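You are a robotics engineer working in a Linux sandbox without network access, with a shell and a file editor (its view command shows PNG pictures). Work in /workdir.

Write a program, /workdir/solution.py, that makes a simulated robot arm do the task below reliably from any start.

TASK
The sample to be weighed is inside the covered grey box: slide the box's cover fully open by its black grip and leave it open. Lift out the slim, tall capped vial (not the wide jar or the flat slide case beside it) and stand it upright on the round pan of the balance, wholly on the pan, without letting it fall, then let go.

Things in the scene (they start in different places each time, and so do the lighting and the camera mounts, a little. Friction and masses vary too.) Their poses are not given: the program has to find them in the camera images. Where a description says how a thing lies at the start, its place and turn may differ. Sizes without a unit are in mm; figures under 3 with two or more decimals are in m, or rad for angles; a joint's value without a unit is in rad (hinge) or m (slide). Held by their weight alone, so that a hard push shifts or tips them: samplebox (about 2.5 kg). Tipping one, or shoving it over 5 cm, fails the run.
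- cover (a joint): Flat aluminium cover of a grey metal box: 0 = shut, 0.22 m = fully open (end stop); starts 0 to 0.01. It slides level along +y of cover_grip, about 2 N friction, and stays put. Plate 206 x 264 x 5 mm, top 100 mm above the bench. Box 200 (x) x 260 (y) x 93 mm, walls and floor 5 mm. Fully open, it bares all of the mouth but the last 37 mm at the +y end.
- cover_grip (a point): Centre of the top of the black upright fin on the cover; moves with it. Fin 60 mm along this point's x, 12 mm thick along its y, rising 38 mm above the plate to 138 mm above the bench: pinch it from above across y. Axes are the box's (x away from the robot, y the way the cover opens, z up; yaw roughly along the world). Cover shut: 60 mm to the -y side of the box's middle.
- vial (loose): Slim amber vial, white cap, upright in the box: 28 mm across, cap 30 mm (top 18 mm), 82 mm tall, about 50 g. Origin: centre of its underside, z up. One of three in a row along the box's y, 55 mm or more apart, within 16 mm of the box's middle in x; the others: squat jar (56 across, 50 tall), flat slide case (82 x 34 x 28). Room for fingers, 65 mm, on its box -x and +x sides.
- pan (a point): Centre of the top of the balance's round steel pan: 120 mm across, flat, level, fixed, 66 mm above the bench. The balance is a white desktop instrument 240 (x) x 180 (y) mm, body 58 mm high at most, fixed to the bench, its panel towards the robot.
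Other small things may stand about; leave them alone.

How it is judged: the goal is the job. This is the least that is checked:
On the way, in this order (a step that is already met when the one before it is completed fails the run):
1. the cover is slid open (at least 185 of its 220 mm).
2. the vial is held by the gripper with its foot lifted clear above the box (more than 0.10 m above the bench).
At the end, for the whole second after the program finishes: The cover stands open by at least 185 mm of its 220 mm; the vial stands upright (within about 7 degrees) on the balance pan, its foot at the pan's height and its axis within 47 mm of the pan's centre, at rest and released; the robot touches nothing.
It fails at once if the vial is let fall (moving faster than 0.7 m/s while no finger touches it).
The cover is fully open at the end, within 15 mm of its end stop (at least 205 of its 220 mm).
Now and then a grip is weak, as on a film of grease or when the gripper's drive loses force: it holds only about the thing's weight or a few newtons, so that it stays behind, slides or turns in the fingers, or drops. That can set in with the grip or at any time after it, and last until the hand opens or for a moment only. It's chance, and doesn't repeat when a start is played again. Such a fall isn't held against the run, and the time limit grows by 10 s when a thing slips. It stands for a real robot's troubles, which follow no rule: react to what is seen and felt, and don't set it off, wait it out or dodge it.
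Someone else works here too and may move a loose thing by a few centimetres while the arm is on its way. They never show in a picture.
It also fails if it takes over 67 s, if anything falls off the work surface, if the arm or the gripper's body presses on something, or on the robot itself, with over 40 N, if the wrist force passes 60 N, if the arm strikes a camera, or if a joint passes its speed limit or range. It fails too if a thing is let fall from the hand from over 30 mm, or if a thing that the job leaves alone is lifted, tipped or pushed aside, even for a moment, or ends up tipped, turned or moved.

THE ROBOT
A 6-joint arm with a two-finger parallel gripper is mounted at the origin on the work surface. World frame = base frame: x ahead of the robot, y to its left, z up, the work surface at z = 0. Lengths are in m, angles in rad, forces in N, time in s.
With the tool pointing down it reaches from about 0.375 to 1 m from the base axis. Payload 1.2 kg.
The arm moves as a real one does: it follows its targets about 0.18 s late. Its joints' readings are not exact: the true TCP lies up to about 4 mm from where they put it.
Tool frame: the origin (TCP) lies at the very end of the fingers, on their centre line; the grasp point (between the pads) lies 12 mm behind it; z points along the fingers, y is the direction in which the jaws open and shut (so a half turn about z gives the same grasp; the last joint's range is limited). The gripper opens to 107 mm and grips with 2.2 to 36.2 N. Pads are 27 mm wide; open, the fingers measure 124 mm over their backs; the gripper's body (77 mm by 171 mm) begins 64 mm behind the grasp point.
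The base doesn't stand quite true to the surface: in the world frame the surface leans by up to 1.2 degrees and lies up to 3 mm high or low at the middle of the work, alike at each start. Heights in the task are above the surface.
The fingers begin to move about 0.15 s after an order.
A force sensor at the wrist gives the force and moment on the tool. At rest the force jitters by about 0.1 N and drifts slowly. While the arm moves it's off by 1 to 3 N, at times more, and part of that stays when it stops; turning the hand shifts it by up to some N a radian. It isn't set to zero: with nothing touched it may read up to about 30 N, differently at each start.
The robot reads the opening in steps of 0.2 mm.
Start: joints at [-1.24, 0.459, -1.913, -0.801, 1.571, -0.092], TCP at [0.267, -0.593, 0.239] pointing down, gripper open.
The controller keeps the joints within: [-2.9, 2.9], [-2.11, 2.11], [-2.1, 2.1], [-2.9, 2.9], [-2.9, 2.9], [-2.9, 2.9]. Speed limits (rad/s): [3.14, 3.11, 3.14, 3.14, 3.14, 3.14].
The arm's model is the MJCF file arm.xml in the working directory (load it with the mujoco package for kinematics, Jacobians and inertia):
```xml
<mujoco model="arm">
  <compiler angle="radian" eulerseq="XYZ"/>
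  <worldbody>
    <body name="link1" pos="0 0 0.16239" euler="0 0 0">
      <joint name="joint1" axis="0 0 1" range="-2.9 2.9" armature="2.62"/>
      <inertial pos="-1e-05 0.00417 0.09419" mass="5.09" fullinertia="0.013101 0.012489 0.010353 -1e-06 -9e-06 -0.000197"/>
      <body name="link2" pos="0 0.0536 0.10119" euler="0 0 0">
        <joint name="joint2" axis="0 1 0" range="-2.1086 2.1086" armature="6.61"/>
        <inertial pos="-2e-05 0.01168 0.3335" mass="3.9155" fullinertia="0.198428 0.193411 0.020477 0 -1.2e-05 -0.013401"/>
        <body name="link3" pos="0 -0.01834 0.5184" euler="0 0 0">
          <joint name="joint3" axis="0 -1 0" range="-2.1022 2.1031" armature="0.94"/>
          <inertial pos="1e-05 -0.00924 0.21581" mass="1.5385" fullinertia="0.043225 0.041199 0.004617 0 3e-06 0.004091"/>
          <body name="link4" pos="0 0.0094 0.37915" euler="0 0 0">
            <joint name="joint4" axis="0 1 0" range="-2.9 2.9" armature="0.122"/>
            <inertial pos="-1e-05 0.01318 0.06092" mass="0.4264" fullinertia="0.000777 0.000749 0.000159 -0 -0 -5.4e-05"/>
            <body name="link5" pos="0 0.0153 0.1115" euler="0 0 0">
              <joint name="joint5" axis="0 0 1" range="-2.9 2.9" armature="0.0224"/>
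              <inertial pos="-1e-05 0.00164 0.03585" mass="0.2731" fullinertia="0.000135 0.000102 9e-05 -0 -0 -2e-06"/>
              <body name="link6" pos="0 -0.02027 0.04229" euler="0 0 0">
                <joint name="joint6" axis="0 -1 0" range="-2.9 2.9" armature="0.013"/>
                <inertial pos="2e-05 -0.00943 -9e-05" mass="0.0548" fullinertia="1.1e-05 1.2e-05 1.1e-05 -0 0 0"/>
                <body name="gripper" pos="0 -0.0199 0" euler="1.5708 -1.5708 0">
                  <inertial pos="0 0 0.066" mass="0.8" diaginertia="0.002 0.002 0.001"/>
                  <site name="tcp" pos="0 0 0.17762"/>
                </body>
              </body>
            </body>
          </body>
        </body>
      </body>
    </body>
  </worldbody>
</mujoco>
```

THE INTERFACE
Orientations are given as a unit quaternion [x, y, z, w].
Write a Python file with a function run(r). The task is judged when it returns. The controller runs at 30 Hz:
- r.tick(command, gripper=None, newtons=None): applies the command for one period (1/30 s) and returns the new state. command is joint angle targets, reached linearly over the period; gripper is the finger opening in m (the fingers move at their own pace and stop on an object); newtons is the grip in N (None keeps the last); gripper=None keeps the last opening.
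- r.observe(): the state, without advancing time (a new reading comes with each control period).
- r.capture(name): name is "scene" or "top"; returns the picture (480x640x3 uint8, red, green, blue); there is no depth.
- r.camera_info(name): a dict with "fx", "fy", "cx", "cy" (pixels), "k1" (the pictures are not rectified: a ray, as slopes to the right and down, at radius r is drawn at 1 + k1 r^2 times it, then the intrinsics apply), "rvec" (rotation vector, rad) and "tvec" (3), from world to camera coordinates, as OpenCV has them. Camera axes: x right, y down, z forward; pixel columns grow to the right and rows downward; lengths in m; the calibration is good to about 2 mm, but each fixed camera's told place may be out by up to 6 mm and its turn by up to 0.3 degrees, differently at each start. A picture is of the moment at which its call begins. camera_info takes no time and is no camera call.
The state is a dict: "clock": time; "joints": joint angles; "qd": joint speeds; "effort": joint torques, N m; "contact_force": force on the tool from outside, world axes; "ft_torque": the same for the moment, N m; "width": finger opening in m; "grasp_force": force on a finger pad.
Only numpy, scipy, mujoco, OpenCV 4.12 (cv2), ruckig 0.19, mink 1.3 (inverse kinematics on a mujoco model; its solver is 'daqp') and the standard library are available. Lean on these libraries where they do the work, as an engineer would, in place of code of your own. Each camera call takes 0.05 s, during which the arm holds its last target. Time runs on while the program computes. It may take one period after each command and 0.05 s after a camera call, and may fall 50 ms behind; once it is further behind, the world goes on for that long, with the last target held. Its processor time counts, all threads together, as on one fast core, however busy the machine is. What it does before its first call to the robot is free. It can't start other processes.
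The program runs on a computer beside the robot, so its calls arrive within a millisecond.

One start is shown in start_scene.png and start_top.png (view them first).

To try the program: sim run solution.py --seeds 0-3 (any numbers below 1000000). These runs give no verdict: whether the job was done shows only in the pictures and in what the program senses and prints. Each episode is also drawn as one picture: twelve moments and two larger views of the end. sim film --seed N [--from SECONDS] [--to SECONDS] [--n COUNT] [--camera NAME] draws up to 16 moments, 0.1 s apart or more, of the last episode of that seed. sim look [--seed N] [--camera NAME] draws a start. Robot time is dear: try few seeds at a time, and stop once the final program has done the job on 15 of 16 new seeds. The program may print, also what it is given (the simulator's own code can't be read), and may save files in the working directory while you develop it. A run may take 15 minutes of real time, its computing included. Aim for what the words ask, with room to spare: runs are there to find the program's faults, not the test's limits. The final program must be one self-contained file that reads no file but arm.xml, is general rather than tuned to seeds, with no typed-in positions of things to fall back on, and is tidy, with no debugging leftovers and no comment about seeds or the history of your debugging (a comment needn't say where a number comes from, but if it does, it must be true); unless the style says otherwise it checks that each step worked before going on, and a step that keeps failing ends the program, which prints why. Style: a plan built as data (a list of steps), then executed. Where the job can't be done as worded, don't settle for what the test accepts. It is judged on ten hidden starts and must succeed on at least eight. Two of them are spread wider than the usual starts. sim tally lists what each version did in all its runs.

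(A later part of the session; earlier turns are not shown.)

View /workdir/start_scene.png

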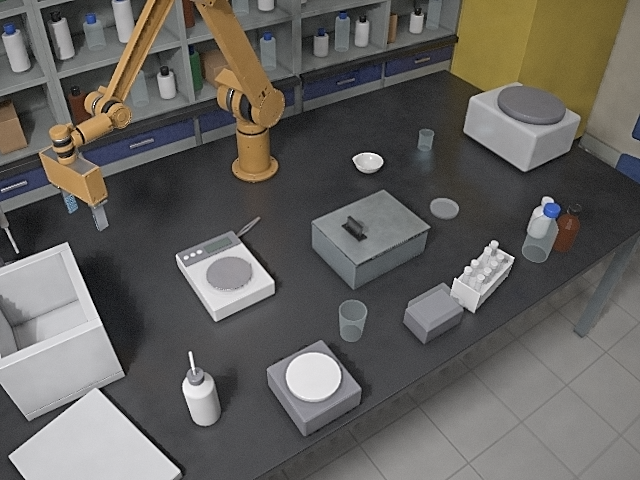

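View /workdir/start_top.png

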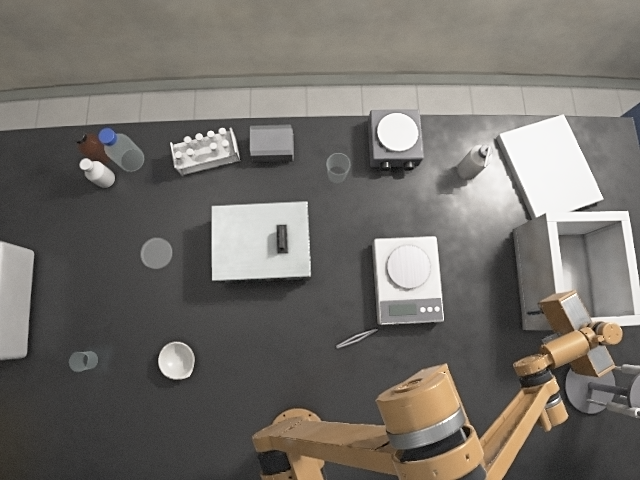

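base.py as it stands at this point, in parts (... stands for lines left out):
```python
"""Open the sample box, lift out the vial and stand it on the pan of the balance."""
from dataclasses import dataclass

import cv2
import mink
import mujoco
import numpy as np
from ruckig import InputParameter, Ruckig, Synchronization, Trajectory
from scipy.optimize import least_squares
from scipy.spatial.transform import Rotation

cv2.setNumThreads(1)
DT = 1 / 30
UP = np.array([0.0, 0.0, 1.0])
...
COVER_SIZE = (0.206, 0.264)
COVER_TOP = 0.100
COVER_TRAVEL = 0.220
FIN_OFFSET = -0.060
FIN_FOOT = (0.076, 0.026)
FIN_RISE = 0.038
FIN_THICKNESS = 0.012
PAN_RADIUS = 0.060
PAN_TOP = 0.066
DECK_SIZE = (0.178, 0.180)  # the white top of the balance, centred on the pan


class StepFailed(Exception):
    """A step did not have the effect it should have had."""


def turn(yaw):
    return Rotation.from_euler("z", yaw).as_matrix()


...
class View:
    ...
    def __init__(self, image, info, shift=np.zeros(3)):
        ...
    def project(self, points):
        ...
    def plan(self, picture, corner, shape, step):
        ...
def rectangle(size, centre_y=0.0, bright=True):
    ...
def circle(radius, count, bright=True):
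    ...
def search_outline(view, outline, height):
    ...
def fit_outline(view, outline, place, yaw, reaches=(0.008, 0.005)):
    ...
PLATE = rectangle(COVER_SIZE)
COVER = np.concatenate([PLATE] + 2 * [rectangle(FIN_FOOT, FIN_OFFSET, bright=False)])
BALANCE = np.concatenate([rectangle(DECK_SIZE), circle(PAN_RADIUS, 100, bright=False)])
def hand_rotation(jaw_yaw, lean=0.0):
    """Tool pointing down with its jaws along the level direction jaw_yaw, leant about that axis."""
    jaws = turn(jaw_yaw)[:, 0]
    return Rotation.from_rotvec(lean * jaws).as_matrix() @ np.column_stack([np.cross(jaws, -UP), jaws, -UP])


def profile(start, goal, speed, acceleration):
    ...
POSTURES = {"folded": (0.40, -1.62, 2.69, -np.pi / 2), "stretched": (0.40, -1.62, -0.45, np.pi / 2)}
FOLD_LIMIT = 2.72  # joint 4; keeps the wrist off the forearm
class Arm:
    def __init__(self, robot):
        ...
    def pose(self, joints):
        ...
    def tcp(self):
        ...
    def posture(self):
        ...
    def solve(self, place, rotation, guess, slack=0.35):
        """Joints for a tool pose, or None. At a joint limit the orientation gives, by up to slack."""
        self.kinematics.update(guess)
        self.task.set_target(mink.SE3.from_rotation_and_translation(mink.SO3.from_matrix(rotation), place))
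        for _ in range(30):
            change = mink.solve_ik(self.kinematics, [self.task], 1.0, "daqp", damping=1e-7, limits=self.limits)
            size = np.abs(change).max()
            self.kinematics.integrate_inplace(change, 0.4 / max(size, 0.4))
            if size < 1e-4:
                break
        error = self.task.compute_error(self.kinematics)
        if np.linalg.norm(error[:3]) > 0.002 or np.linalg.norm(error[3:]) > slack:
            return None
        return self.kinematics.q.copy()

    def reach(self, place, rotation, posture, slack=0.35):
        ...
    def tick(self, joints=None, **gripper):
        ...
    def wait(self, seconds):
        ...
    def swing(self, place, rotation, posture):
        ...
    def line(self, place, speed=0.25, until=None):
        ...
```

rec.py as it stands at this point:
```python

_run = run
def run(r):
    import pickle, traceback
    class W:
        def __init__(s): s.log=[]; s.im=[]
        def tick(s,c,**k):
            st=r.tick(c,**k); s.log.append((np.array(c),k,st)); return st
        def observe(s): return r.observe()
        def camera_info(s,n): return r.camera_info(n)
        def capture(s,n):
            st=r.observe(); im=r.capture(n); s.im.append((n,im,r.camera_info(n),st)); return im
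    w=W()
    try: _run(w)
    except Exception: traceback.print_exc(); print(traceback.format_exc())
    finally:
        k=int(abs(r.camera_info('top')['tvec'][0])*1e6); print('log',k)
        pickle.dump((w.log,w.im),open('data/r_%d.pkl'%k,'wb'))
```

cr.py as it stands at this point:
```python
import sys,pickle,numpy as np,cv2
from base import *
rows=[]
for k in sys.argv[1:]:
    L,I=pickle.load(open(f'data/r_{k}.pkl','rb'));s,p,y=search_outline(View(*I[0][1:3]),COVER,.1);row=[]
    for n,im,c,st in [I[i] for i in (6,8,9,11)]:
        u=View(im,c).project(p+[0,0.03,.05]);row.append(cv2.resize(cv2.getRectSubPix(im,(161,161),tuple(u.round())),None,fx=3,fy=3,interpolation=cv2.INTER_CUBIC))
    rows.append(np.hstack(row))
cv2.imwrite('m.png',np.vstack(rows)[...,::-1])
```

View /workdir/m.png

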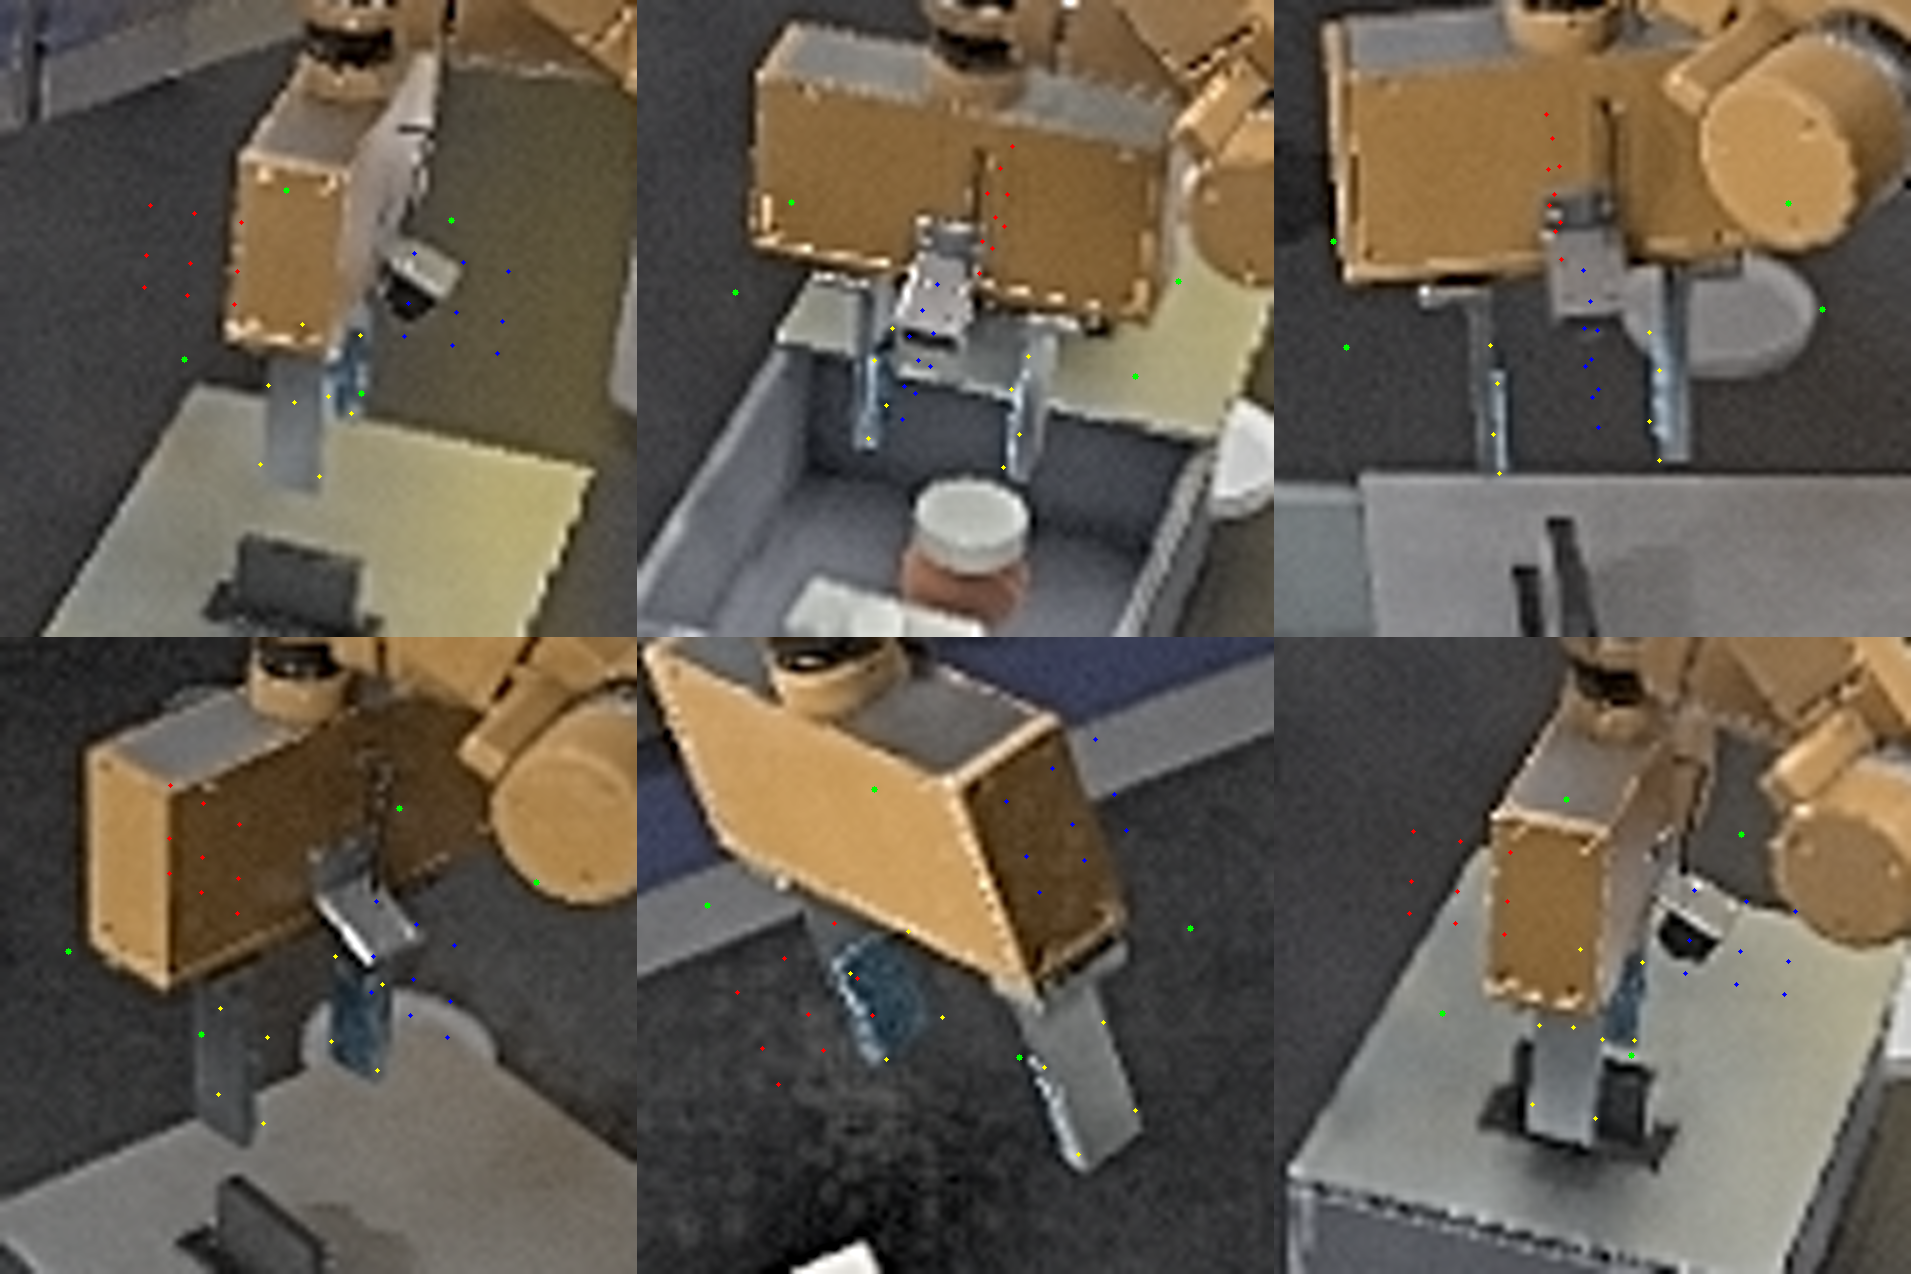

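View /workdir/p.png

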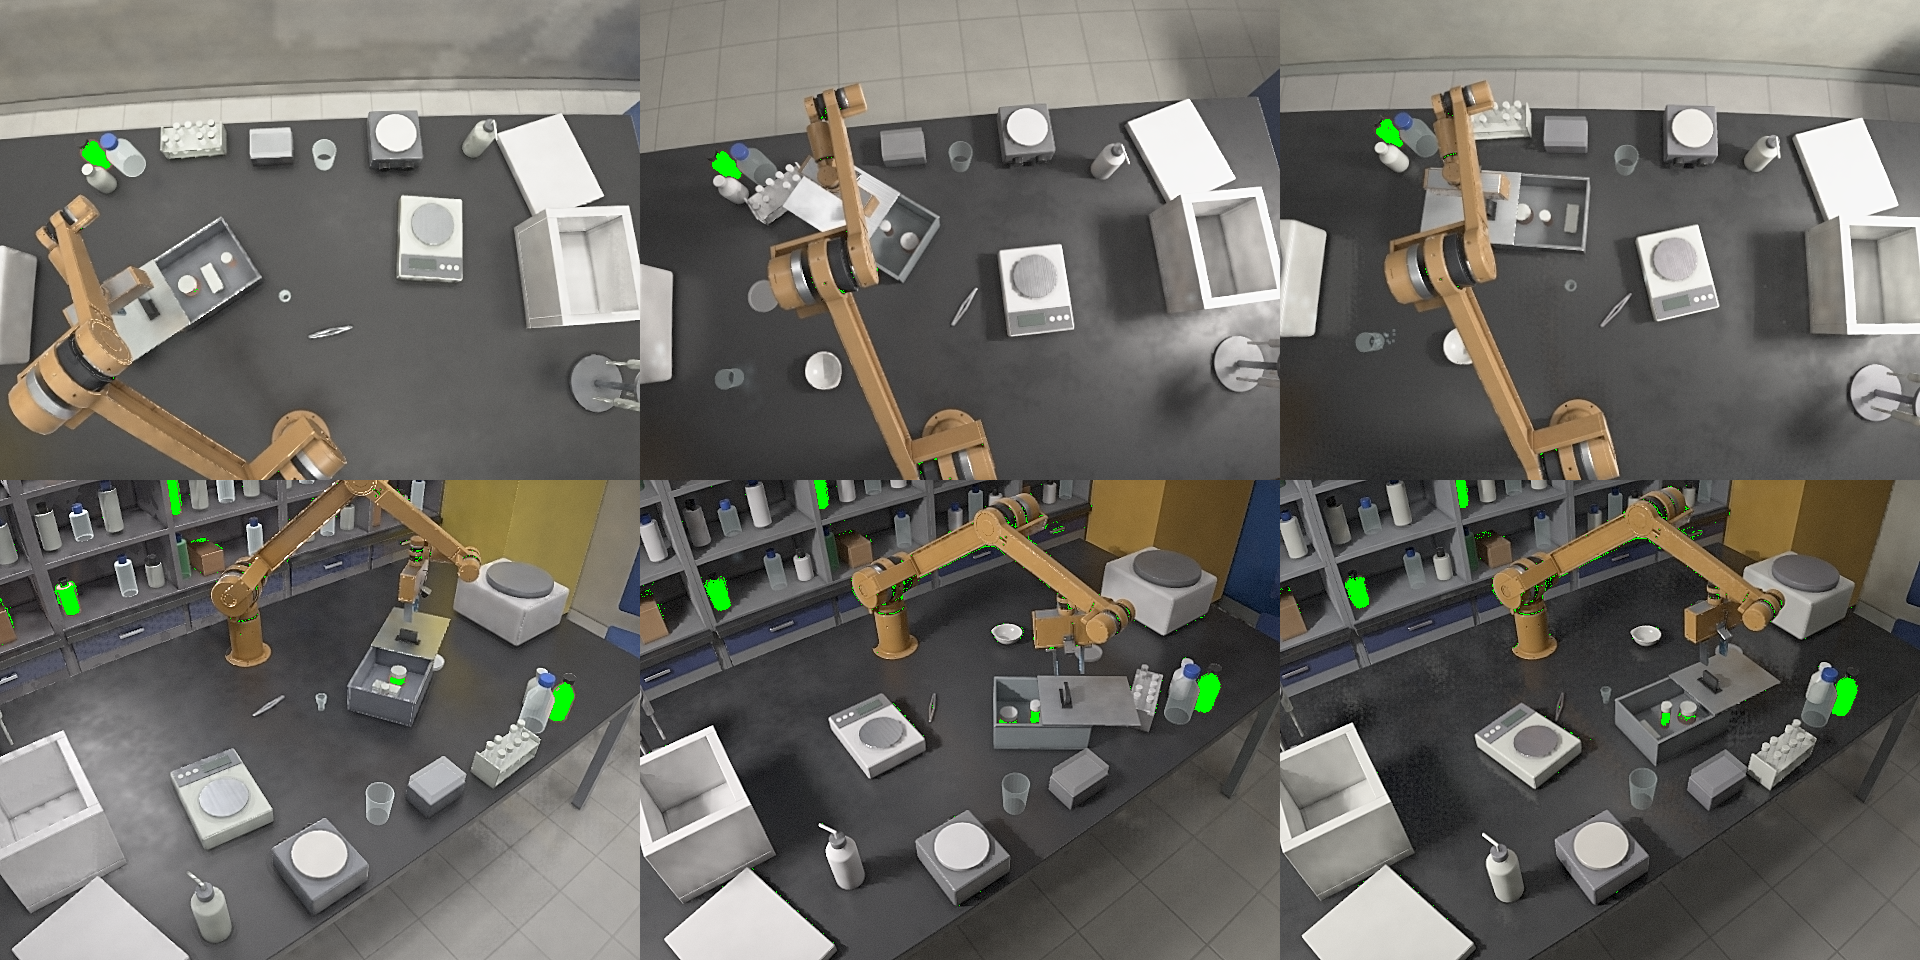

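```bash
cd /workdir; cat > solution.py <<'E'
"""Open the sample box, lift out the vial and stand it on the pan of the balance.

The job is the list PLAN at the end of this file. Every step checks its own effect; after a
failure the program goes back to the step named in the plan, and gives up if that keeps happening.
Lengths are in m, angles in rad, forces in N.
"""
from collections import Counter, deque
from itertools import product
from typing import Callable, NamedTuple

import cv2
import mink
import mujoco
import numpy as np
from ruckig import InputParameter, Ruckig, Synchronization, Trajectory
from scipy.optimize import least_squares
from scipy.spatial.transform import Rotation

cv2.setNumThreads(1)

DT = 1 / 30
UP = np.array([0.0, 0.0, 1.0])

# The things.
BOX_SIZE = (0.200, 0.260)
BOX_MOUTH = (0.190, 0.250)
BOX_TOP = 0.093
BOX_FLOOR = 0.005
COVER_SIZE = (0.206, 0.264)
COVER_TOP = 0.100
COVER_TRAVEL = 0.220
FIN_OFFSET = -0.060
FIN_FOOT = (0.076, 0.026)
FIN_TOP = 0.138
FIN_THICKNESS = 0.012
VIAL_HEIGHT = 0.082
GLASS_HEIGHT = 0.064
CAP_RADIUS = 0.015
PAN_RADIUS = 0.060
PAN_TOP = 0.066
BALANCE_SIZE = (0.240, 0.180)
DECK_SIZE = (0.178, 0.180)  # the white top of the balance, centred on the pan
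DECK_TOP = 0.058

# The hand and how it is used.
PAD_HALF_WIDTH = 0.0135
FIN_OPENING = 0.070
FIN_GRIP = 12.0
VIAL_GRIP = 25.0
CARRY_HEIGHT = 0.20
CAUTIOUS = 0.045  # m/s, where the hand might meet something
CREEP = 0.014  # m/s, where it is meant to


class StepFailed(Exception):
    """A step did not have the effect it should have had."""


def turn(yaw):
    return Rotation.from_euler("z", yaw).as_matrix()


def at_height(point, z):
    return np.array([point[0], point[1], z])


class Frame(NamedTuple):
    """Place and yaw of a level thing."""
    place: np.ndarray
    yaw: float

    @property
    def y(self):
        return turn(self.yaw)[:, 1]

    def contains(self, points, size, centre=(0.0, 0.0), margin=0.0):
        local = ((points - self.place) @ turn(self.yaw))[..., :2] - centre
        return np.all(np.abs(local) < np.array(size) / 2 + margin, axis=-1)


class Vial(NamedTuple):
    foot: np.ndarray
    axis: np.ndarray

    @property
    def upright(self):
        return self.axis[2] > 0.5


class Layout(NamedTuple):
    box: Frame
    cover: Frame
    pan: Frame

    def height(self, points, margin=0.0):
        """Height of the bench, box or balance at each point, with their outlines grown by margin."""
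        body_centre = ((DECK_SIZE[0] - BALANCE_SIZE[0]) / 2, 0.0)
        levels = {
            FIN_TOP: self.cover.contains(points, FIN_FOOT, (0.0, FIN_OFFSET), margin),
            COVER_TOP: self.cover.contains(points, COVER_SIZE, margin=margin),
            BOX_FLOOR: self.box.contains(points, BOX_MOUTH, margin=-margin),
            BOX_TOP: self.box.contains(points, BOX_SIZE, margin=margin),
            PAN_TOP: np.linalg.norm((points - self.pan.place)[..., :2], axis=-1) < PAN_RADIUS + margin,
            DECK_TOP: self.pan.contains(points, BALANCE_SIZE, body_centre, margin),
        }
        return np.select(list(levels.values()), list(levels), 0.0)


# ---------------------------------------------------------------- vision

class View:
    """One picture with its camera's calibration; shift is added to the camera's told place."""

    def __init__(self, image, info, shift=(0.0, 0.0, 0.0)):
        self.image = image.astype(np.float32)
        self.grey = cv2.cvtColor(self.image, cv2.COLOR_RGB2GRAY)
        self.K = np.array([[info["fx"], 0, info["cx"]], [0, info["fy"], info["cy"]], [0, 0, 1]])
        self.distortion = np.array([info["k1"], 0, 0, 0])
        self.rvec = np.asarray(info["rvec"], float)
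        self.R = cv2.Rodrigues(self.rvec)[0]
        self.tvec = np.asarray(info["tvec"], float) - self.R @ shift

    def project(self, points):
        pixels = cv2.projectPoints(points.reshape(-1, 3), self.rvec, self.tvec, self.K, self.distortion)[0]
        return pixels.reshape(points.shape[:-1] + (2,)).astype(np.float32)

    def on_level(self, pixels, z):
        """Where the rays through the pixels meet the level z."""
        slopes = cv2.undistortPoints(np.float64(pixels).reshape(-1, 1, 2), self.K, self.distortion)[:, 0]
        rays = np.column_stack([slopes, np.ones(len(slopes))]) @ self.R
        eye = -self.R.T @ self.tvec
        return eye + rays * (z - eye[2]) / rays[:, 2:]

    def plan(self, corner, shape, step):
        """Log brightness on a level plane: cell (i, j) lies at corner + step * (i, j, 0)."""
        H = np.column_stack([self.R[:, 1] * step, self.R[:, 0] * step, self.R @ corner + self.tvec])
        maps = cv2.initUndistortRectifyMap(self.K, self.distortion, np.linalg.inv(H), np.eye(3),
                                           shape[::-1], cv2.CV_32FC1)
        plan = cv2.remap(np.log(self.grey + 10), *maps, cv2.INTER_LINEAR, borderMode=cv2.BORDER_REPLICATE)
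        return cv2.GaussianBlur(plan, (0, 0), 1.0)

    def patch(self, point, size):
        return cv2.getRectSubPix(self.image, (size, size), self.project(point).tolist())

    def amber(self):
        """Mask of amber glass, which is redder than the orange of the arm."""
        red, green, blue = cv2.split(cv2.GaussianBlur(self.image, (0, 0), 0.8))
        return np.uint8((red - green > 5 + 0.1 * red) & (red - green > 1.1 * (green - blue)))


def rectangle(size, centre_y=0.0, bright=True):
    """An outline is an array of (point, normal); normals point to the brighter side."""
    rows = []
    for axis, side in product((0, 1), (-1, 1)):
        reach = size[1 - axis] / 2 - 0.006
        for along in np.linspace(-reach, reach, int(reach / 0.002)):
            row = np.zeros((2, 3))
            row[0, axis], row[0, 1 - axis] = side * size[axis] / 2, along
            row[0, 1] += centre_y
            row[1, axis] = -side if bright else side
            rows.append(row)
    return np.array(rows)


def circle(radius, count, bright=True):
    angles = np.linspace(0, 2 * np.pi, count, endpoint=False)
    out = np.column_stack([np.cos(angles), np.sin(angles), np.zeros(count)])
    return np.stack([radius * out, -out if bright else out], axis=1)


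PLATE_OUTLINE = rectangle(COVER_SIZE)
COVER_OUTLINE = np.concatenate([PLATE_OUTLINE] + 2 * [rectangle(FIN_FOOT, FIN_OFFSET, bright=False)])
BALANCE_OUTLINE = np.concatenate([rectangle(DECK_SIZE), circle(PAN_RADIUS, 100, bright=False)])
RIM_OUTLINE = np.concatenate([rectangle(BOX_SIZE), rectangle(BOX_MOUTH, bright=False)])
CAP_OUTLINE = circle(CAP_RADIUS, 24)


def search_outline(view, outline, height, name):
    """The frame in which an outline best matches the picture, anywhere in the work area."""
    step, half = 0.004, 45
    corner = np.array([0.15, -0.8, height])
    slope = np.dstack(np.gradient(view.plan(corner, (225, 400), step)))
    slope /= np.linalg.norm(slope, axis=2, keepdims=True) + 0.03
    best, best_score = None, 0.4
    for yaw in np.radians(np.arange(-66, 67, 3)):
        turned = outline @ turn(yaw).T
        cells = np.rint(turned[:, 0, :2] / step).astype(int) + half
        kernel = np.zeros((2 * half + 1, 2 * half + 1, 2), np.float32)
        np.add.at(kernel, tuple(cells.T), turned[:, 1, :2] / len(outline))
        scores = sum(cv2.filter2D(slope[..., k], -1, kernel[..., k], borderType=cv2.BORDER_CONSTANT)
                     for k in (0, 1))
        _, score, _, (j, i) = cv2.minMaxLoc(scores)
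        if score > best_score:
            best, best_score = Frame(corner + step * np.array([i, j, 0]), yaw), score
    if best is None:
        raise StepFailed(f"the {name} is not to be seen")
    return best


def fit_outline(view, outline, frame, reaches=(0.008, 0.005)):
    """Snap an outline onto the picture's edges, looking as far as each of reaches in turn."""
    for reach in reaches:
        points, normals = (outline @ turn(frame.yaw).T).transpose(1, 0, 2)
        offsets = np.arange(-reach, reach, 0.0005)
        probes = (frame.place + points)[:, None] + offsets[None, :, None] * normals[:, None]
        profiles = cv2.remap(view.grey, view.project(probes), None, cv2.INTER_CUBIC)
        edges = offsets[np.gradient(cv2.GaussianBlur(profiles, (13, 1), 2.5), axis=1).argmax(axis=1)]
        A = np.column_stack([normals[:, :2], np.cross(points, normals)[:, 2]])
        dx, dy, dyaw = least_squares(lambda d: A @ d - edges, np.zeros(3), loss="soft_l1", f_scale=0.0007).x
        frame = Frame(frame.place + (dx, dy, 0), frame.yaw + dyaw)
    return frame


def find_cover(top):
    return fit_outline(top, PLATE_OUTLINE, search_outline(top, COVER_OUTLINE, COVER_TOP, "cover"))


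def find_pan(top):
    height = (DECK_TOP + PAN_TOP) / 2
    return fit_outline(top, BALANCE_OUTLINE, search_outline(top, BALANCE_OUTLINE, height, "balance"))


def find_vial_in_box(top, layout):
    """The vial upright in the open box, known by its cap: a bright disc, darker all round."""
    step, cells = 0.001, 340
    corner = at_height(layout.box.place - step * cells / 2, BOX_FLOOR + VIAL_HEIGHT)
    plan = top.plan(corner, (cells, cells), step)
    score = np.zeros_like(plan)
    for point, inward in CAP_OUTLINE[..., :2]:
        inside, outside = (np.roll(plan, -np.rint((point + gap * inward) / step).astype(int), (0, 1))
                           for gap in (0.004, -0.004))
        score += np.clip((inside - outside) / 0.25, -1, 1) / len(CAP_OUTLINE)
    places = corner + step * np.dstack([*np.indices(plan.shape), np.zeros_like(plan)])
    score[layout.height(places, margin=0.010) != BOX_FLOOR] = 0
    if score.max() < 0.7:
        return None
    cap = fit_outline(top, CAP_OUTLINE, Frame(places.reshape(-1, 3)[score.argmax()], 0.0), (0.006, 0.004))
    return Vial(at_height(cap.place, BOX_FLOOR), UP)


def amber_blobs(view, before, layout, rise):
    """Amber blobs that were not in the picture before, as points at rise above what bears them."""
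    mask = view.amber() & (1 - cv2.dilate(before.amber(), np.ones((5, 5), np.uint8)))
    mask = cv2.morphologyEx(mask, cv2.MORPH_CLOSE, np.ones((3, 3), np.uint8))
    mask = cv2.morphologyEx(mask, cv2.MORPH_OPEN, cv2.getStructuringElement(cv2.MORPH_ELLIPSE, (5, 5)))
    count, labels = cv2.connectedComponents(mask)
    for label in range(1, count):
        pixels = np.argwhere(labels == label)[:, ::-1]
        for level in (COVER_TOP, PAN_TOP, DECK_TOP, BOX_FLOOR, 0.0):
            points = view.on_level(pixels, level + rise)
            if layout.height(points.mean(axis=0)) >= level:
                break
        if 0.3 < np.linalg.norm(points.mean(axis=0)) < 1.0:
            yield points


def spread(points):
    """Centre, long direction, length and width of a level, roughly rectangular patch of points."""
    variances, directions = np.linalg.eigh(np.cov(points[:, :2].T))
    width, length = np.sqrt(12 * variances)
    return points.mean(axis=0), np.append(directions[:, 1], 0.0), length, width


def find_lying_vial(top, before, layout):
    """The vial on its side: from above, an amber bar with the white cap at one end."""
    for points in amber_blobs(top, before, layout, CAP_RADIUS):
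        centre, axis, length, width = spread(points)
        if abs(length - GLASS_HEIGHT) < 0.014 and 0.018 < width < 0.038:
            beyond = axis * VIAL_HEIGHT / 2
            if top.patch(centre + beyond, 3).mean() < top.patch(centre - beyond, 3).mean():
                axis = -axis
            return Vial(centre - axis * GLASS_HEIGHT / 2, axis)
    return None


def find_standing_vial(scene, before, layout):
    """The vial upright outside the box: from the side, an amber bar along the vertical."""
    for points in amber_blobs(scene, before, layout, GLASS_HEIGHT / 2):
        centre, axis, length, width = spread(points)
        vertical = scene.on_level(scene.project(centre + 0.01 * UP), centre[2])[0] - centre
        plumb = abs(axis @ vertical) > 0.97 * np.linalg.norm(vertical)
        if plumb and length > 0.055 and 0.018 < width < 0.040 and not layout.box.contains(centre, BOX_SIZE):
            return Vial(centre - UP * GLASS_HEIGHT / 2, UP)
    return None


# ---------------------------------------------------------------- the arm

# Joints 2 to 5 for the two ways to point the tool down, both with the hand high above the bench.
# The wrist folded under the forearm serves near places; stretched out, it serves far ones.
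POSTURES = {"folded": (0.40, -1.62, 2.69, -np.pi / 2), "stretched": (0.40, -1.62, -0.45, np.pi / 2)}
FOLD_LIMIT = 2.72  # of joint 4; keeps the wrist off the forearm
JOINT_SPEED = np.array([1.3, 1.2, 1.2, 2.0, 2.0, 2.0])
JOINT_ACCELERATION = np.array([2.5, 2.5, 2.5, 5.0, 5.0, 5.0])


def profile(start, goal, speed, acceleration):
    """Jerk-limited straight motion, one row per control period."""
    request = InputParameter(len(start))
    request.current_position, request.target_position = list(start), list(goal)
    request.max_velocity, request.max_acceleration = list(speed), list(acceleration)
    request.max_jerk = [8 * a for a in acceleration]
    request.synchronization = Synchronization.Phase
    path = Trajectory(len(start))
    Ruckig(len(start)).calculate(request, path)
    times = DT * np.arange(1, int(path.duration / DT) + 2)
    return np.array([path.at_time(min(t, path.duration))[0] for t in times])


class Kinematics:
    def __init__(self):
        model = mujoco.MjModel.from_xml_path("arm.xml")
        model.jnt_range[3] = -FOLD_LIMIT, FOLD_LIMIT
        self.configuration = mink.Configuration(model)
        self.task = mink.FrameTask("tcp", "site", position_cost=1.0, orientation_cost=0.03)
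        self.limits = [mink.ConfigurationLimit(model, min_distance_from_limits=0.02)]

    def pose(self, joints):
        self.configuration.update(joints)
        tool = self.configuration.get_transform_frame_to_world("tcp", "site")
        return tool.translation().copy(), tool.rotation().as_matrix()

    def solve(self, place, rotation, guess, slack=0.4):
        """Joints for a tool pose, or None. At a joint limit the orientation gives, by up to slack."""
        self.configuration.update(guess)
        self.task.set_target(mink.SE3.from_rotation_and_translation(mink.SO3.from_matrix(rotation), place))
        for _ in range(20):
            change = mink.solve_ik(self.configuration, [self.task], 1.0, "daqp", 1e-7, limits=self.limits)
            size = np.abs(change).max()
            self.configuration.integrate_inplace(change, 0.4 / max(size, 0.4))
            if size < 1e-3:
                break
        error = self.task.compute_error(self.configuration)
        if np.linalg.norm(error[:3]) > 0.002 or np.linalg.norm(error[3:]) > slack:
            return None
        return self.configuration.q.copy()

    def hover(self, places, rotation, posture, height, slack=0.02):
        """Joints at height above the first of places, or None if any of them is out of reach."""
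        joints = np.array([np.arctan2(places[0][1], places[0][0]), *POSTURES[posture], 0.0])
        twist = self.pose(joints)[1].T @ rotation
        joints[5] = np.clip(np.arctan2(twist[1, 0] - twist[0, 1], twist[0, 0] + twist[1, 1]), -2.8, 2.8)
        for place in reversed(places):
            joints = self.solve(place, rotation, joints, slack)
            if joints is None or posture_of(joints) != posture or abs(joints[5]) > 2.7:
                return None
        return self.solve(at_height(places[0], height), rotation, joints)


def posture_of(joints):
    return "folded" if joints[4] < 0 else "stretched"


def raised(joints):
    """The same bearing, posture and twist with the hand high up."""
    return np.array([joints[0], *POSTURES[posture_of(joints)], joints[5]])


class Arm:
    def __init__(self, robot, kinematics):
        self.robot, self.kinematics = robot, kinematics
        self.state = robot.observe()
        self.target = np.array(self.state["joints"])
        self.rotation = kinematics.pose(self.target)[1]
        self.start_bearing = self.target[0]
        self.forces = deque([self.force], maxlen=5)

    @property
    def tcp(self):
        return self.kinematics.pose(self.state["joints"])[0]

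    @property
    def force(self):
        return np.array(self.state["contact_force"])

    def tick(self, joints=None, **gripper):
        if joints is not None:
            self.target = joints
        self.state = self.robot.tick(self.target, **gripper)
        self.forces.append(self.force)

    def settle(self, seconds=0.3):
        """Let the arm catch up with its target; returns the force reading at rest."""
        for _ in range(round(seconds / DT)):
            self.tick()
        return np.mean(self.forces, axis=0)

    def set_fingers(self, opening, newtons=None):
        """Move the fingers and wait until they have stopped."""
        self.tick(gripper=opening, newtons=newtons)
        self.settle(0.25)
        for _ in range(15):
            width = self.state["width"]
            self.settle(0.1)
            if abs(self.state["width"] - width) < 0.0005:
                break

    def holds(self, thickness):
        return abs(self.state["width"] - thickness) < 0.005

    def swing(self, *waypoints, pace=1.0, until=lambda: False):
        """Move through joint waypoints, each leg starting while the one before it brakes."""
        steps = np.zeros((0, 6))
        for start, goal in zip((self.target, *waypoints), waypoints):
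            leg = np.diff([start, *profile(start, goal, pace * JOINT_SPEED, pace * JOINT_ACCELERATION)], axis=0)
            shared = min(12, len(steps) // 2, len(leg) // 2)
            leg[:shared] += steps[len(steps) - shared:]
            steps = np.vstack([steps[:len(steps) - shared], leg])
        for step in steps:
            self.tick(self.target + step)
            if until():
                break
        self.rotation = self.kinematics.pose(self.target)[1]

    def approach(self, joints, rotation):
        """Go to a hover pose, turning the wrist over high up if need be, and keep rotation from there."""
        if posture_of(joints) == posture_of(self.target):
            self.swing(raised(joints), joints)
        else:
            self.swing(raised(self.target), raised(joints), joints)
        self.rotation = rotation

    def stand_aside(self):
        """Leave both cameras a clear view of the work."""
        high = raised(self.target)
        self.swing(high, np.array([self.start_bearing, *high[1:]]))
        self.settle(0.1)

    def line(self, place, speed=0.25, until=lambda: False, give=lambda: 0.0):
        """Move straight, with the velocity give() on top; stops and returns True once until() holds."""
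        start = self.kinematics.pose(self.target)[0]
        way = place - start
        length = max(np.linalg.norm(way), 1e-6)
        for gone, in profile([0.0], [length], [speed], [0.8]):
            start += give() * DT
            joints = self.kinematics.solve(start + way * gone / length, self.rotation, self.target)
            if joints is None or np.any(np.abs(joints - self.target) > JOINT_SPEED * DT):
                raise StepFailed(f"the arm cannot move straight to {np.round(place, 3)}")
            self.tick(joints)
            if until():
                self.tick(np.array(self.state["joints"]))
                return True
        return False

    def move_to_height(self, z, speed=0.25, until=lambda: False):
        return self.line(at_height(self.kinematics.pose(self.target)[0], z), speed, until)

    def feel_down(self, z, speed, newtons=3.5):
        """Lower the hand to z; stops and returns True if it meets something on the way."""
        rest = self.settle()
        return self.move_to_height(z, speed, lambda: self.force[2] - rest[2] > newtons)


# ---------------------------------------------------------------- grasps

def hand_rotation(jaw_yaw, lean):
    """Tool pointing down with its jaws along the level direction jaw_yaw, leant about that axis."""
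    jaws = turn(jaw_yaw)[:, 0]
    return Rotation.from_rotvec(lean * jaws).as_matrix() @ np.column_stack([np.cross(UP, jaws), jaws, -UP])


def hand_points(opening):
    """Points over the fingers, the gripper's body and the camera on its -x side, in the tool frame."""
    outer = opening / 2 + 0.009
    parts = (np.mgrid[-PAD_HALF_WIDTH:PAD_HALF_WIDTH:4j, -outer:outer:9j, -0.076:-0.005:8j],
             np.mgrid[-0.025:0.025:5j, -0.086:0.086:15j, -0.17:-0.076:4j],
             np.mgrid[-0.062:-0.025:4j, -0.02:0.02:4j, -0.11:-0.076:2j])
    return np.vstack([part.reshape(3, -1).T for part in parts])


class Reach(NamedTuple):
    """A tool pose and the joints that hover above it."""
    place: np.ndarray
    rotation: np.ndarray
    hover: np.ndarray


def plan_slide(kinematics, start, end, yaw):
    """The most upright pinch of the fin that the arm can keep from start to end."""
    for posture, lean, half_turn in product(POSTURES, (0, 10, -10, 20, -20, 30, -30), (1, -1)):
        rotation = hand_rotation(yaw + half_turn * np.pi / 2, np.radians(lean))
        hover = kinematics.hover(np.linspace(start, end, 3), rotation, posture, FIN_TOP + 0.04)
        if hover is not None:
            return Reach(start, rotation, hover)
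    raise StepFailed("the cover's grip is out of reach")


def vial_grasps(vial, box_yaw):
    """Ways to take the vial by its cap, best first, as (TCP, tool rotation, finger opening)."""
    if vial.upright:
        depth = 0.017
        options = [(box_yaw + np.radians(twist + half_turn), lean, opening)
                   for twist, lean, opening, half_turn
                   in product((0, 45, -45, 90), (0, 8, -8, 16, -16), (0.075, 0.05), (0, 180))]
    else:
        depth = 0.0
        heading = np.arctan2(vial.axis[1], vial.axis[0])
        options = [(heading + side * np.pi / 2, side * lean, opening)
                   for opening, lean, side in product((0.06, 0.044), (35, 48, 20, 0), (1, -1))]
    cap = vial.foot + vial.axis * (GLASS_HEIGHT + 0.006)
    for jaw_yaw, lean, opening in options:
        rotation = hand_rotation(jaw_yaw, np.radians(lean))
        yield cap + depth * rotation[:, 2], rotation, opening


def plan_transfer(kinematics, layout, vial):
    """A grasp with which the vial can also be stood on the pan, as (pick, put, finger opening)."""
    def clear(place, rotation, opening):
        points = place + hand_points(opening) @ rotation.T
        return np.all(points[:, 2] > layout.height(points, margin=0.005))

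    righting = Rotation.align_vectors([UP], [vial.axis])[0].as_matrix()
    for place, rotation, opening in vial_grasps(vial, layout.box.yaw):
        if not clear(place, rotation, opening):
            continue
        jaws_along_balance = layout.pan.yaw - np.arctan2(rotation[1, 1], rotation[0, 1])
        for posture in POSTURES:
            pick = Reach(place, rotation, kinematics.hover([place], rotation, posture, CARRY_HEIGHT))
            if pick.hover is None:
                continue
            for twist in np.radians((0, 30, -30, 60, -60, 90)):
                least = (jaws_along_balance + twist + np.pi / 2) % np.pi - np.pi / 2
                for motion in (turn(least) @ righting, turn(least + np.pi) @ righting):
                    goal = at_height(layout.pan.place, PAN_TOP) + motion @ (place - vial.foot)
                    hover = kinematics.hover([goal], motion @ rotation, posture, CARRY_HEIGHT)
                    if hover is None or not clear(goal - 0.01 * UP, motion @ rotation, opening):
                        continue
                    on_the_way = map(kinematics.pose, np.linspace(pick.hover, hover, 10))
                    if all(clear(p - 0.04 * UP, R, opening) for p, R in on_the_way):
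                        return pick, Reach(goal, motion @ rotation, hover), opening
    raise StepFailed("there is no clear way to take the vial from where it is to the pan")


# ---------------------------------------------------------------- the steps

class Job:
    """The steps, and what they have learnt so far."""

    def __init__(self, robot):
        self.kinematics = Kinematics()
        self.robot = robot
        self.arm = Arm(robot, self.kinematics)
        self.first_top, self.first_scene = self.look("top"), self.look("scene")
        self.layout = None
        self.scene_shift = np.zeros(3)  # brings the scene camera into line with the top camera
        self.hand_shift = np.zeros(3)  # from where the top camera sees a thing to where the hand finds it
        self.opening = FIN_OPENING
        self.carrying = False
        self.rest_force = self.fin_at_stop = None
        self.vial = self.vial_look = self.pick = self.put = None

    def look(self, camera, shift=(0.0, 0.0, 0.0)):
        return View(self.robot.capture(camera), self.robot.camera_info(camera), shift)

    def locate_vial(self):
        top, scene = self.look("top"), self.look("scene", self.scene_shift)
        vial = (find_standing_vial(scene, self.first_scene, self.layout)
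                or find_lying_vial(top, self.first_top, self.layout)
                or find_vial_in_box(top, self.layout))
        if vial is None:
            raise StepFailed("the vial is not to be seen")
        return vial, scene

    def cover_opening(self):
        box, cover, _ = self.layout
        return (cover.place - box.place) @ cover.y

    def vial_lost(self):
        return self.arm.state["width"] < 0.022

    def require_vial(self):
        if self.vial_lost():
            self.carrying = False
            raise StepFailed("the vial slipped out of the fingers")

    def withdraw(self):
        """Let go, rise and stand aside."""
        self.arm.set_fingers(self.opening)
        if self.arm.tcp[2] < CARRY_HEIGHT - 0.02:
            self.arm.move_to_height(CARRY_HEIGHT - 0.02)
        self.arm.stand_aside()

    def survey(self):
        top, scene = self.look("top"), self.look("scene")
        cover, pan = find_cover(top), find_pan(top)
        box = self.layout.box if self.layout else Frame(at_height(cover.place - 0.005 * cover.y, BOX_TOP), cover.yaw)
        self.layout = Layout(box, cover, pan)
        self.scene_shift = pan.place - fit_outline(scene, BALANCE_OUTLINE, pan, (0.025, 0.01, 0.005)).place

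    def grip_cover(self):
        arm, cover = self.arm, self.layout.cover
        # Aimed a little to the opening side, the closing jaws never press the cover against its shut stop.
        fin = cover.place + (FIN_OFFSET + 0.007) * cover.y + 0.014 * UP
        reach = plan_slide(self.kinematics, fin, fin + (COVER_TRAVEL + 0.01 - self.cover_opening()) * cover.y, cover.yaw)
        self.opening = FIN_OPENING
        arm.tick(gripper=self.opening)
        arm.approach(reach.hover, reach.rotation)
        arm.move_to_height(FIN_TOP + 0.012)
        if arm.feel_down(COVER_TOP + 0.015, CAUTIOUS, 6.0):
            raise StepFailed("the fingers met something above the cover")
        if not arm.feel_down(COVER_TOP - 0.02, CREEP):
            raise StepFailed("the fingers did not find the cover's plate")
        touch = arm.tcp[2]
        self.hand_shift[2] = touch - PAD_HALF_WIDTH * abs(reach.rotation[2, 0]) - COVER_TOP
        arm.move_to_height(touch + 0.012)
        self.rest_force = arm.settle(0.4)
        arm.set_fingers(0.0, FIN_GRIP)
        if not arm.holds(FIN_THICKNESS):
            raise StepFailed("the fingers did not close on the cover's grip")

    def slide_cover(self):
        arm, along = self.arm, self.layout.cover.y
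        start, travel = arm.tcp, COVER_TRAVEL - self.cover_opening()

        def give():
            # Yield across the slide and bear down lightly, so the box is neither lifted nor dragged.
            force = arm.force - self.rest_force - 3.0 * UP
            return 0.0007 * (force - (force @ along) * along)

        def slide_to(distance, speed, baseline, newtons):
            here = self.kinematics.pose(arm.target)[0]
            goal = here + max(distance - (here - start) @ along, 0.0) * along
            return arm.line(goal, speed, lambda: (baseline - arm.force) @ along > newtons, give)

        if not slide_to(travel - 0.03, 0.09, self.rest_force, 10.0):
            slide_to(travel - 0.022, CREEP, self.rest_force, 10.0)
            slide_to(travel + 0.015, CREEP, np.mean(arm.forces, axis=0), 3.0)
        arm.settle(0.2)
        self.fin_at_stop = arm.tcp if arm.holds(FIN_THICKNESS) else None
        self.withdraw()

    def check_cover(self):
        top = self.look("top")
        cover = find_cover(top)
        bared = RIM_OUTLINE[RIM_OUTLINE[:, 0, 1] < 0.06]
        box = fit_outline(top, bared, self.layout.box, (0.015, 0.006))
        self.layout = self.layout._replace(box=box, cover=cover)
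        if self.cover_opening() < COVER_TRAVEL - 0.008:
            raise StepFailed(f"the cover is open by only {1000 * self.cover_opening():.0f} mm")
        if self.fin_at_stop is not None:
            self.hand_shift[:2] = ((self.fin_at_stop - cover.place) @ cover.y - FIN_OFFSET) * cover.y[:2]
        print(f"The cover is open by {1000 * self.cover_opening():.0f} mm.")

    def find_vial(self):
        vial, scene = self.locate_vial()
        confirmed = self.vial is not None and np.linalg.norm(vial.foot - self.vial.foot) < 0.003
        self.vial = vial
        self.vial_look = scene if vial.upright and not confirmed else None
        self.pick, self.put, self.opening = plan_transfer(self.kinematics, self.layout, vial)

    def reach_for_vial(self):
        self.arm.tick(gripper=self.opening)
        self.arm.approach(self.pick.hover, self.pick.rotation)
        self.arm.line(self.pick.place + self.hand_shift + 0.10 * UP)
        if self.vial_look is not None:
            self.arm.settle(0.1)
            cap = self.vial.foot + (GLASS_HEIGHT + 0.01) * UP
            now, before = self.look("scene", self.scene_shift).patch(cap, 17), self.vial_look.patch(cap, 15)
            if cv2.matchTemplate(now, before, cv2.TM_CCOEFF_NORMED).max() < 0.75:
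                raise StepFailed("the vial no longer shows where it was")

    def grip_vial(self):
        arm, z = self.arm, self.pick.place[2] + self.hand_shift[2]
        if self.vial.upright:
            arm.move_to_height(z + 0.042)
            if arm.feel_down(z, CAUTIOUS, 5.0):
                raise StepFailed("the fingers met something on the way down to the vial")
        else:
            arm.move_to_height(z + 0.035)
            if arm.feel_down(z + 0.006, CAUTIOUS, 5.0):
                raise StepFailed("the fingers met something on the way down to the vial")
            arm.feel_down(z - 0.03, CREEP)
            arm.move_to_height(arm.tcp[2] + 0.002)
        arm.settle(0.1)
        arm.set_fingers(0.0, VIAL_GRIP)
        if not arm.holds(2 * CAP_RADIUS):
            raise StepFailed("the fingers did not close on the vial")
        if arm.state["grasp_force"] < VIAL_GRIP / 3:
            raise StepFailed("the grip on the vial is weak")

    def lift_vial(self):
        self.carrying = True
        self.arm.move_to_height(CARRY_HEIGHT, 0.2, self.vial_lost)
        self.arm.settle(0.1)
        self.require_vial()

    def carry_vial(self):
        self.arm.swing(self.put.hover, pace=0.6, until=self.vial_lost)
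        self.require_vial()
        self.arm.rotation = self.put.rotation

    def stand_vial(self):
        arm, goal = self.arm, self.put.place + self.hand_shift
        arm.line(goal + 0.045 * UP, until=self.vial_lost)
        self.require_vial()
        if arm.feel_down(goal[2] + 0.014, CAUTIOUS, 5.0):  # it has slid down between the pads
            arm.move_to_height(arm.tcp[2] + 0.004)
        self.require_vial()
        arm.feel_down(goal[2] - 0.016, CREEP, 3.0)
        self.require_vial()
        self.carrying = False
        self.withdraw()

    def check_vial(self):
        vial, _ = self.locate_vial()
        off_centre = np.linalg.norm((vial.foot - self.layout.pan.place)[:2])
        if not vial.upright or off_centre > PAN_RADIUS - CAP_RADIUS - 0.01:
            raise StepFailed("the vial does not stand well within the pan")
        print(f"The vial stands on the pan, {1000 * off_centre:.0f} mm from its centre.")


class Step(NamedTuple):
    name: str
    action: Callable[[Job], None]
    retry_from: str
    tries: int = 3


PLAN = [
    Step("survey", Job.survey, "survey"),
    Step("grip the cover", Job.grip_cover, "survey"),
    Step("slide the cover", Job.slide_cover, "survey"),
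    Step("check the cover", Job.check_cover, "survey"),
    Step("find the vial", Job.find_vial, "find the vial"),
    Step("reach for the vial", Job.reach_for_vial, "find the vial", tries=4),
    Step("grip the vial", Job.grip_vial, "find the vial", tries=4),
    Step("lift the vial", Job.lift_vial, "find the vial"),
    Step("carry the vial", Job.carry_vial, "find the vial"),
    Step("stand the vial on the pan", Job.stand_vial, "find the vial"),
    Step("check the vial", Job.check_vial, "find the vial"),
]


def run(r):
    job, failures, index = Job(r), Counter(), 0
    while index < len(PLAN):
        step = PLAN[index]
        try:
            step.action(job)
            index += 1
        except StepFailed as reason:
            failures[step.name] += 1
            print(f"Step '{step.name}' failed at {job.arm.state['clock']:.1f} s: {reason}.")
            if job.carrying:
                print("Stopping with the vial in hand rather than let it fall.")
                return
            job.withdraw()
            if failures[step.name] >= step.tries:
                print(f"Giving up: '{step.name}' has failed {step.tries} times.")
                return
            index = [other.name for other in PLAN].index(step.retry_from)
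E
cat > rec.py <<'E'

_run = run
DROP = None
def run(r):
    import pickle, traceback
    class W:
        def __init__(s): s.log=[]; s.im=[]; s.step=None; s.n=0; s.done=False
        def tick(s,c,**k):
            s.n+=1
            if DROP and not s.done and s.step==DROP[0]:
                if s.n==DROP[1]: k=dict(gripper=.04)
                if s.n==DROP[1]+8: k=dict(gripper=0); s.done=True
            st=r.tick(c,**k); s.log.append((np.array(c),k,st)); return st
        def observe(s): return r.observe()
        def camera_info(s,n): return r.camera_info(n)
        def capture(s,n):
            st=r.observe(); im=r.capture(n); s.im.append((n,im,r.camera_info(n),st)); return im
    w=W(); T=[]; J=[]
    def wrap(s):
        def f(job):
            J[:]=[job]; w.step=s.name; w.n=0; T.append('%s@%.1f'%(s.action.__name__,job.arm.state['clock'])); s.action(job)
            if s.name=='find the vial':
                b=job.layout.box
                print(' vial',job.vial.foot.round(3),job.vial.axis.round(2),'inbox',((job.vial.foot-b.place)@turn(b.yaw)).round(3)[:2],'pan',job.layout.pan.place.round(2),'lean',np.degrees(np.arccos(np.clip([-job.pick.rotation[2,2],-job.put.rotation[2,2]],-1,1))).round(),posture_of(job.pick.hover),job.opening)
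            if s.name=='survey': w.b0=job.layout.box
            if s.name=='check the cover': print(' shift',(job.hand_shift*1e3).round(1),'scene',(job.scene_shift*1e3).round(),'boxmoved',((job.layout.box.place-w.b0.place)@turn(w.b0.yaw)*1e3).round(1),round(job.layout.box.yaw-w.b0.yaw,3))
        return s._replace(action=f)
    PLAN[:]=[wrap(s) for s in PLAN]
    fd=Arm.feel_down
    def fd2(a,z,*k):
        h=fd(a,z,*k)
        if h or k[0]==CREEP: T.append('[%s %.1f]'%(h,1e3*(a.tcp[2]-z)))
        return h
    Arm.feel_down=fd2
    mt=cv2.matchTemplate
    def mt2(*a):
        x=mt(*a);T.append('ncc%.2f'%x.max());return x
    cv2.matchTemplate=mt2
    try: _run(w)
    except Exception: print(traceback.format_exc())
    finally:
        k=int(abs(r.camera_info('top')['tvec'][0])*1e6); print(' log',k,*T)
        pickle.dump((w.log,w.im),open('data/r_%d.pkl'%k,'wb'))
E
cat > t4.py <<'E'
from solution import *
import pickle,time
for k in('38104','18326','59946'):
    L,I=pickle.load(open(f'data/r_{k}.pkl','rb'));V=[View(*i[1:3]) for i in I]
    c=find_cover(V[0]);lay=Layout(Frame(at_height(c.place-.005*c.y,BOX_TOP),c.yaw),Frame(c.place+.215*c.y,c.yaw),find_pan(V[0]))
    print(find_vial_in_box(V[8],lay),find_lying_vial(V[8],V[0],lay),find_standing_vial(V[9],V[1],lay))
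K=Kinematics();rng=np.random.default_rng(0);C=Counter();tm=[]
for i in range(300):
    b=Frame(np.array([rng.uniform(.38,.72),rng.uniform(-.03,.28),BOX_TOP]),rng.uniform(-.7,.7));p=Frame(np.array([rng.uniform(.38,.68),rng.uniform(-.48,-.2),.062]),rng.uniform(-.4,.4))
    if np.linalg.norm(b.place-p.place)<.29: continue
    lay=Layout(b,Frame(b.place+.22*b.y,b.yaw),p);v=Vial(at_height(b.place+turn(b.yaw)@[rng.uniform(-.03,.03),rng.uniform(-.09,.06),0],.005),UP)
    t=time.process_time()
    try:
        f=at_height(b.place-.05*b.y,.114);s=plan_slide(K,f,f+.225*b.y,b.yaw);a,c,o=plan_transfer(K,lay,v)
        C[posture_of(s.hover),posture_of(a.hover),round(np.degrees(np.arcsin(abs(a.rotation[2,0])))),o,round(abs(a.rotation[:,1]@b.y),1)]+=1
    except StepFailed as e: print(e,b,p,v)
    tm.append(time.process_time()-t)
print(C,np.percentile(tm,[50,90,100]))
E
python t4.py
```

```text
Vial(foot=array([0.49431615, 0.1926814 , 0.005     ]), axis=array([0., 0., 1.])) None None
Vial(foot=array([ 0.58780863, -0.01309398,  0.005     ]), axis=array([0., 0., 1.])) None None
Vial(foot=array([0.58179236, 0.10057986, 0.005     ]), axis=array([0., 0., 1.])) None None
there is no clear way to take the vial from where it is to the pan Frame(place=array([0.4190771 , 0.19599469, 0.093     ]), yaw=0.5983935000743839) Frame(place=array([ 0.67037786, -0.47588223,  0.062     ]), yaw=0.29091207219646065) Vial(foot=array([0.41274878, 0.25652986, 0.005     ]), axis=array([0., 0., 1.]))
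there is no clear way to take the vial from where it is to the pan Frame(place=array([0.47048429, 0.13706967, 0.093     ]), yaw=-0.0801460394356559) Frame(place=array([ 0.65930519, -0.468657  ,  0.062     ]), yaw=0.18560495652524867) Vial(foot=array([0.47045988, 0.05105031, 0.005     ]), axis=array([0., 0., 1.]))
there is no clear way to take the vial from where it is to the pan Frame(place=array([0.44705988, 0.22052239, 0.093     ]), yaw=-0.01561554941903609) Frame(place=array([ 0.6766086 , -0.42877587,  0.062     ]), yaw=0.3704153120994138) Vial(foot=array([0.46483459, 0.20243171, 0.005     ]), axis=array([0., 0., 1.]))
there is no clear way to take the vial from where it is to the pan Frame(place=array([ 0.41222407, -0.02848118,  0.093     ]), yaw=-0.2479108748704303) Frame(place=array([ 0.67722342, -0.40588536,  0.062     ]), yaw=0.2645554124141848) Vial(foot=array([ 0.39270915, -0.02564929,  0.005     ]), axis=array([0., 0., 1.]))
there is no clear way to take the vial from where it is to the pan Frame(place=array([0.41466949, 0.05130938, 0.093     ]), yaw=-0.5619655522806447) Frame(place=array([ 0.65414944, -0.47765178,  0.062     ]), yaw=-0.11919073782381034) Vial(foot=array([0.38661464, 0.04539863, 0.005     ]), axis=array([0., 0., 1.]))
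there is no clear way to take the vial from where it is to the pan Frame(place=array([0.42608582, 0.25319742, 0.093     ]), yaw=-0.12766871280166137) Frame(place=array([ 0.65437613, -0.45658174,  0.062     ]), yaw=0.38703193855965623) Vial(foot=array([0.40486448, 0.27791425, 0.005     ]), axis=array([0., 0., 1.]))
there is no clear way to take the vial from where it is to the pan Frame(place=array([0.45496188, 0.17298882, 0.093     ]), yaw=-0.27179478733507684) Frame(place=array([ 0.67904687, -0.44951007,  0.062     ]), yaw=0.05120569169882011) Vial(foot=array([0.42440866, 0.13407908, 0.005     ]), axis=array([0., 0., 1.]))
Counter({('folded', 'folded', 0, 0.075, np.float64(0.0)): 135, ('folded', 'folded', 8, 0.075, np.float64(0.0)): 48, ('folded', 'stretched', 0, 0.075, np.float64(0.0)): 41, ('folded', 'folded', 16, 0.075, np.float64(0.0)): 30, ('stretched', 'stretched', 0, 0.075, np.float64(0.0)): 6, ('folded', 'stretched', 8, 0.075, np.float64(0.0)): 6, ('stretched', 'folded', 0, 0.075, np.float64(0.0)): 4, ('folded', 'stretched', 16, 0.075, np.float64(0.0)): 3, ('stretched', 'folded', 8, 0.075, np.float64(0.0)): 2, ('stretched', 'folded', 16, 0.075, np.float64(0.0)): 1, ('folded', 'stretched', 16, 0.075, np.float64(0.7)): 1}) [0.02115062 0.16509567 0.94416948]
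```

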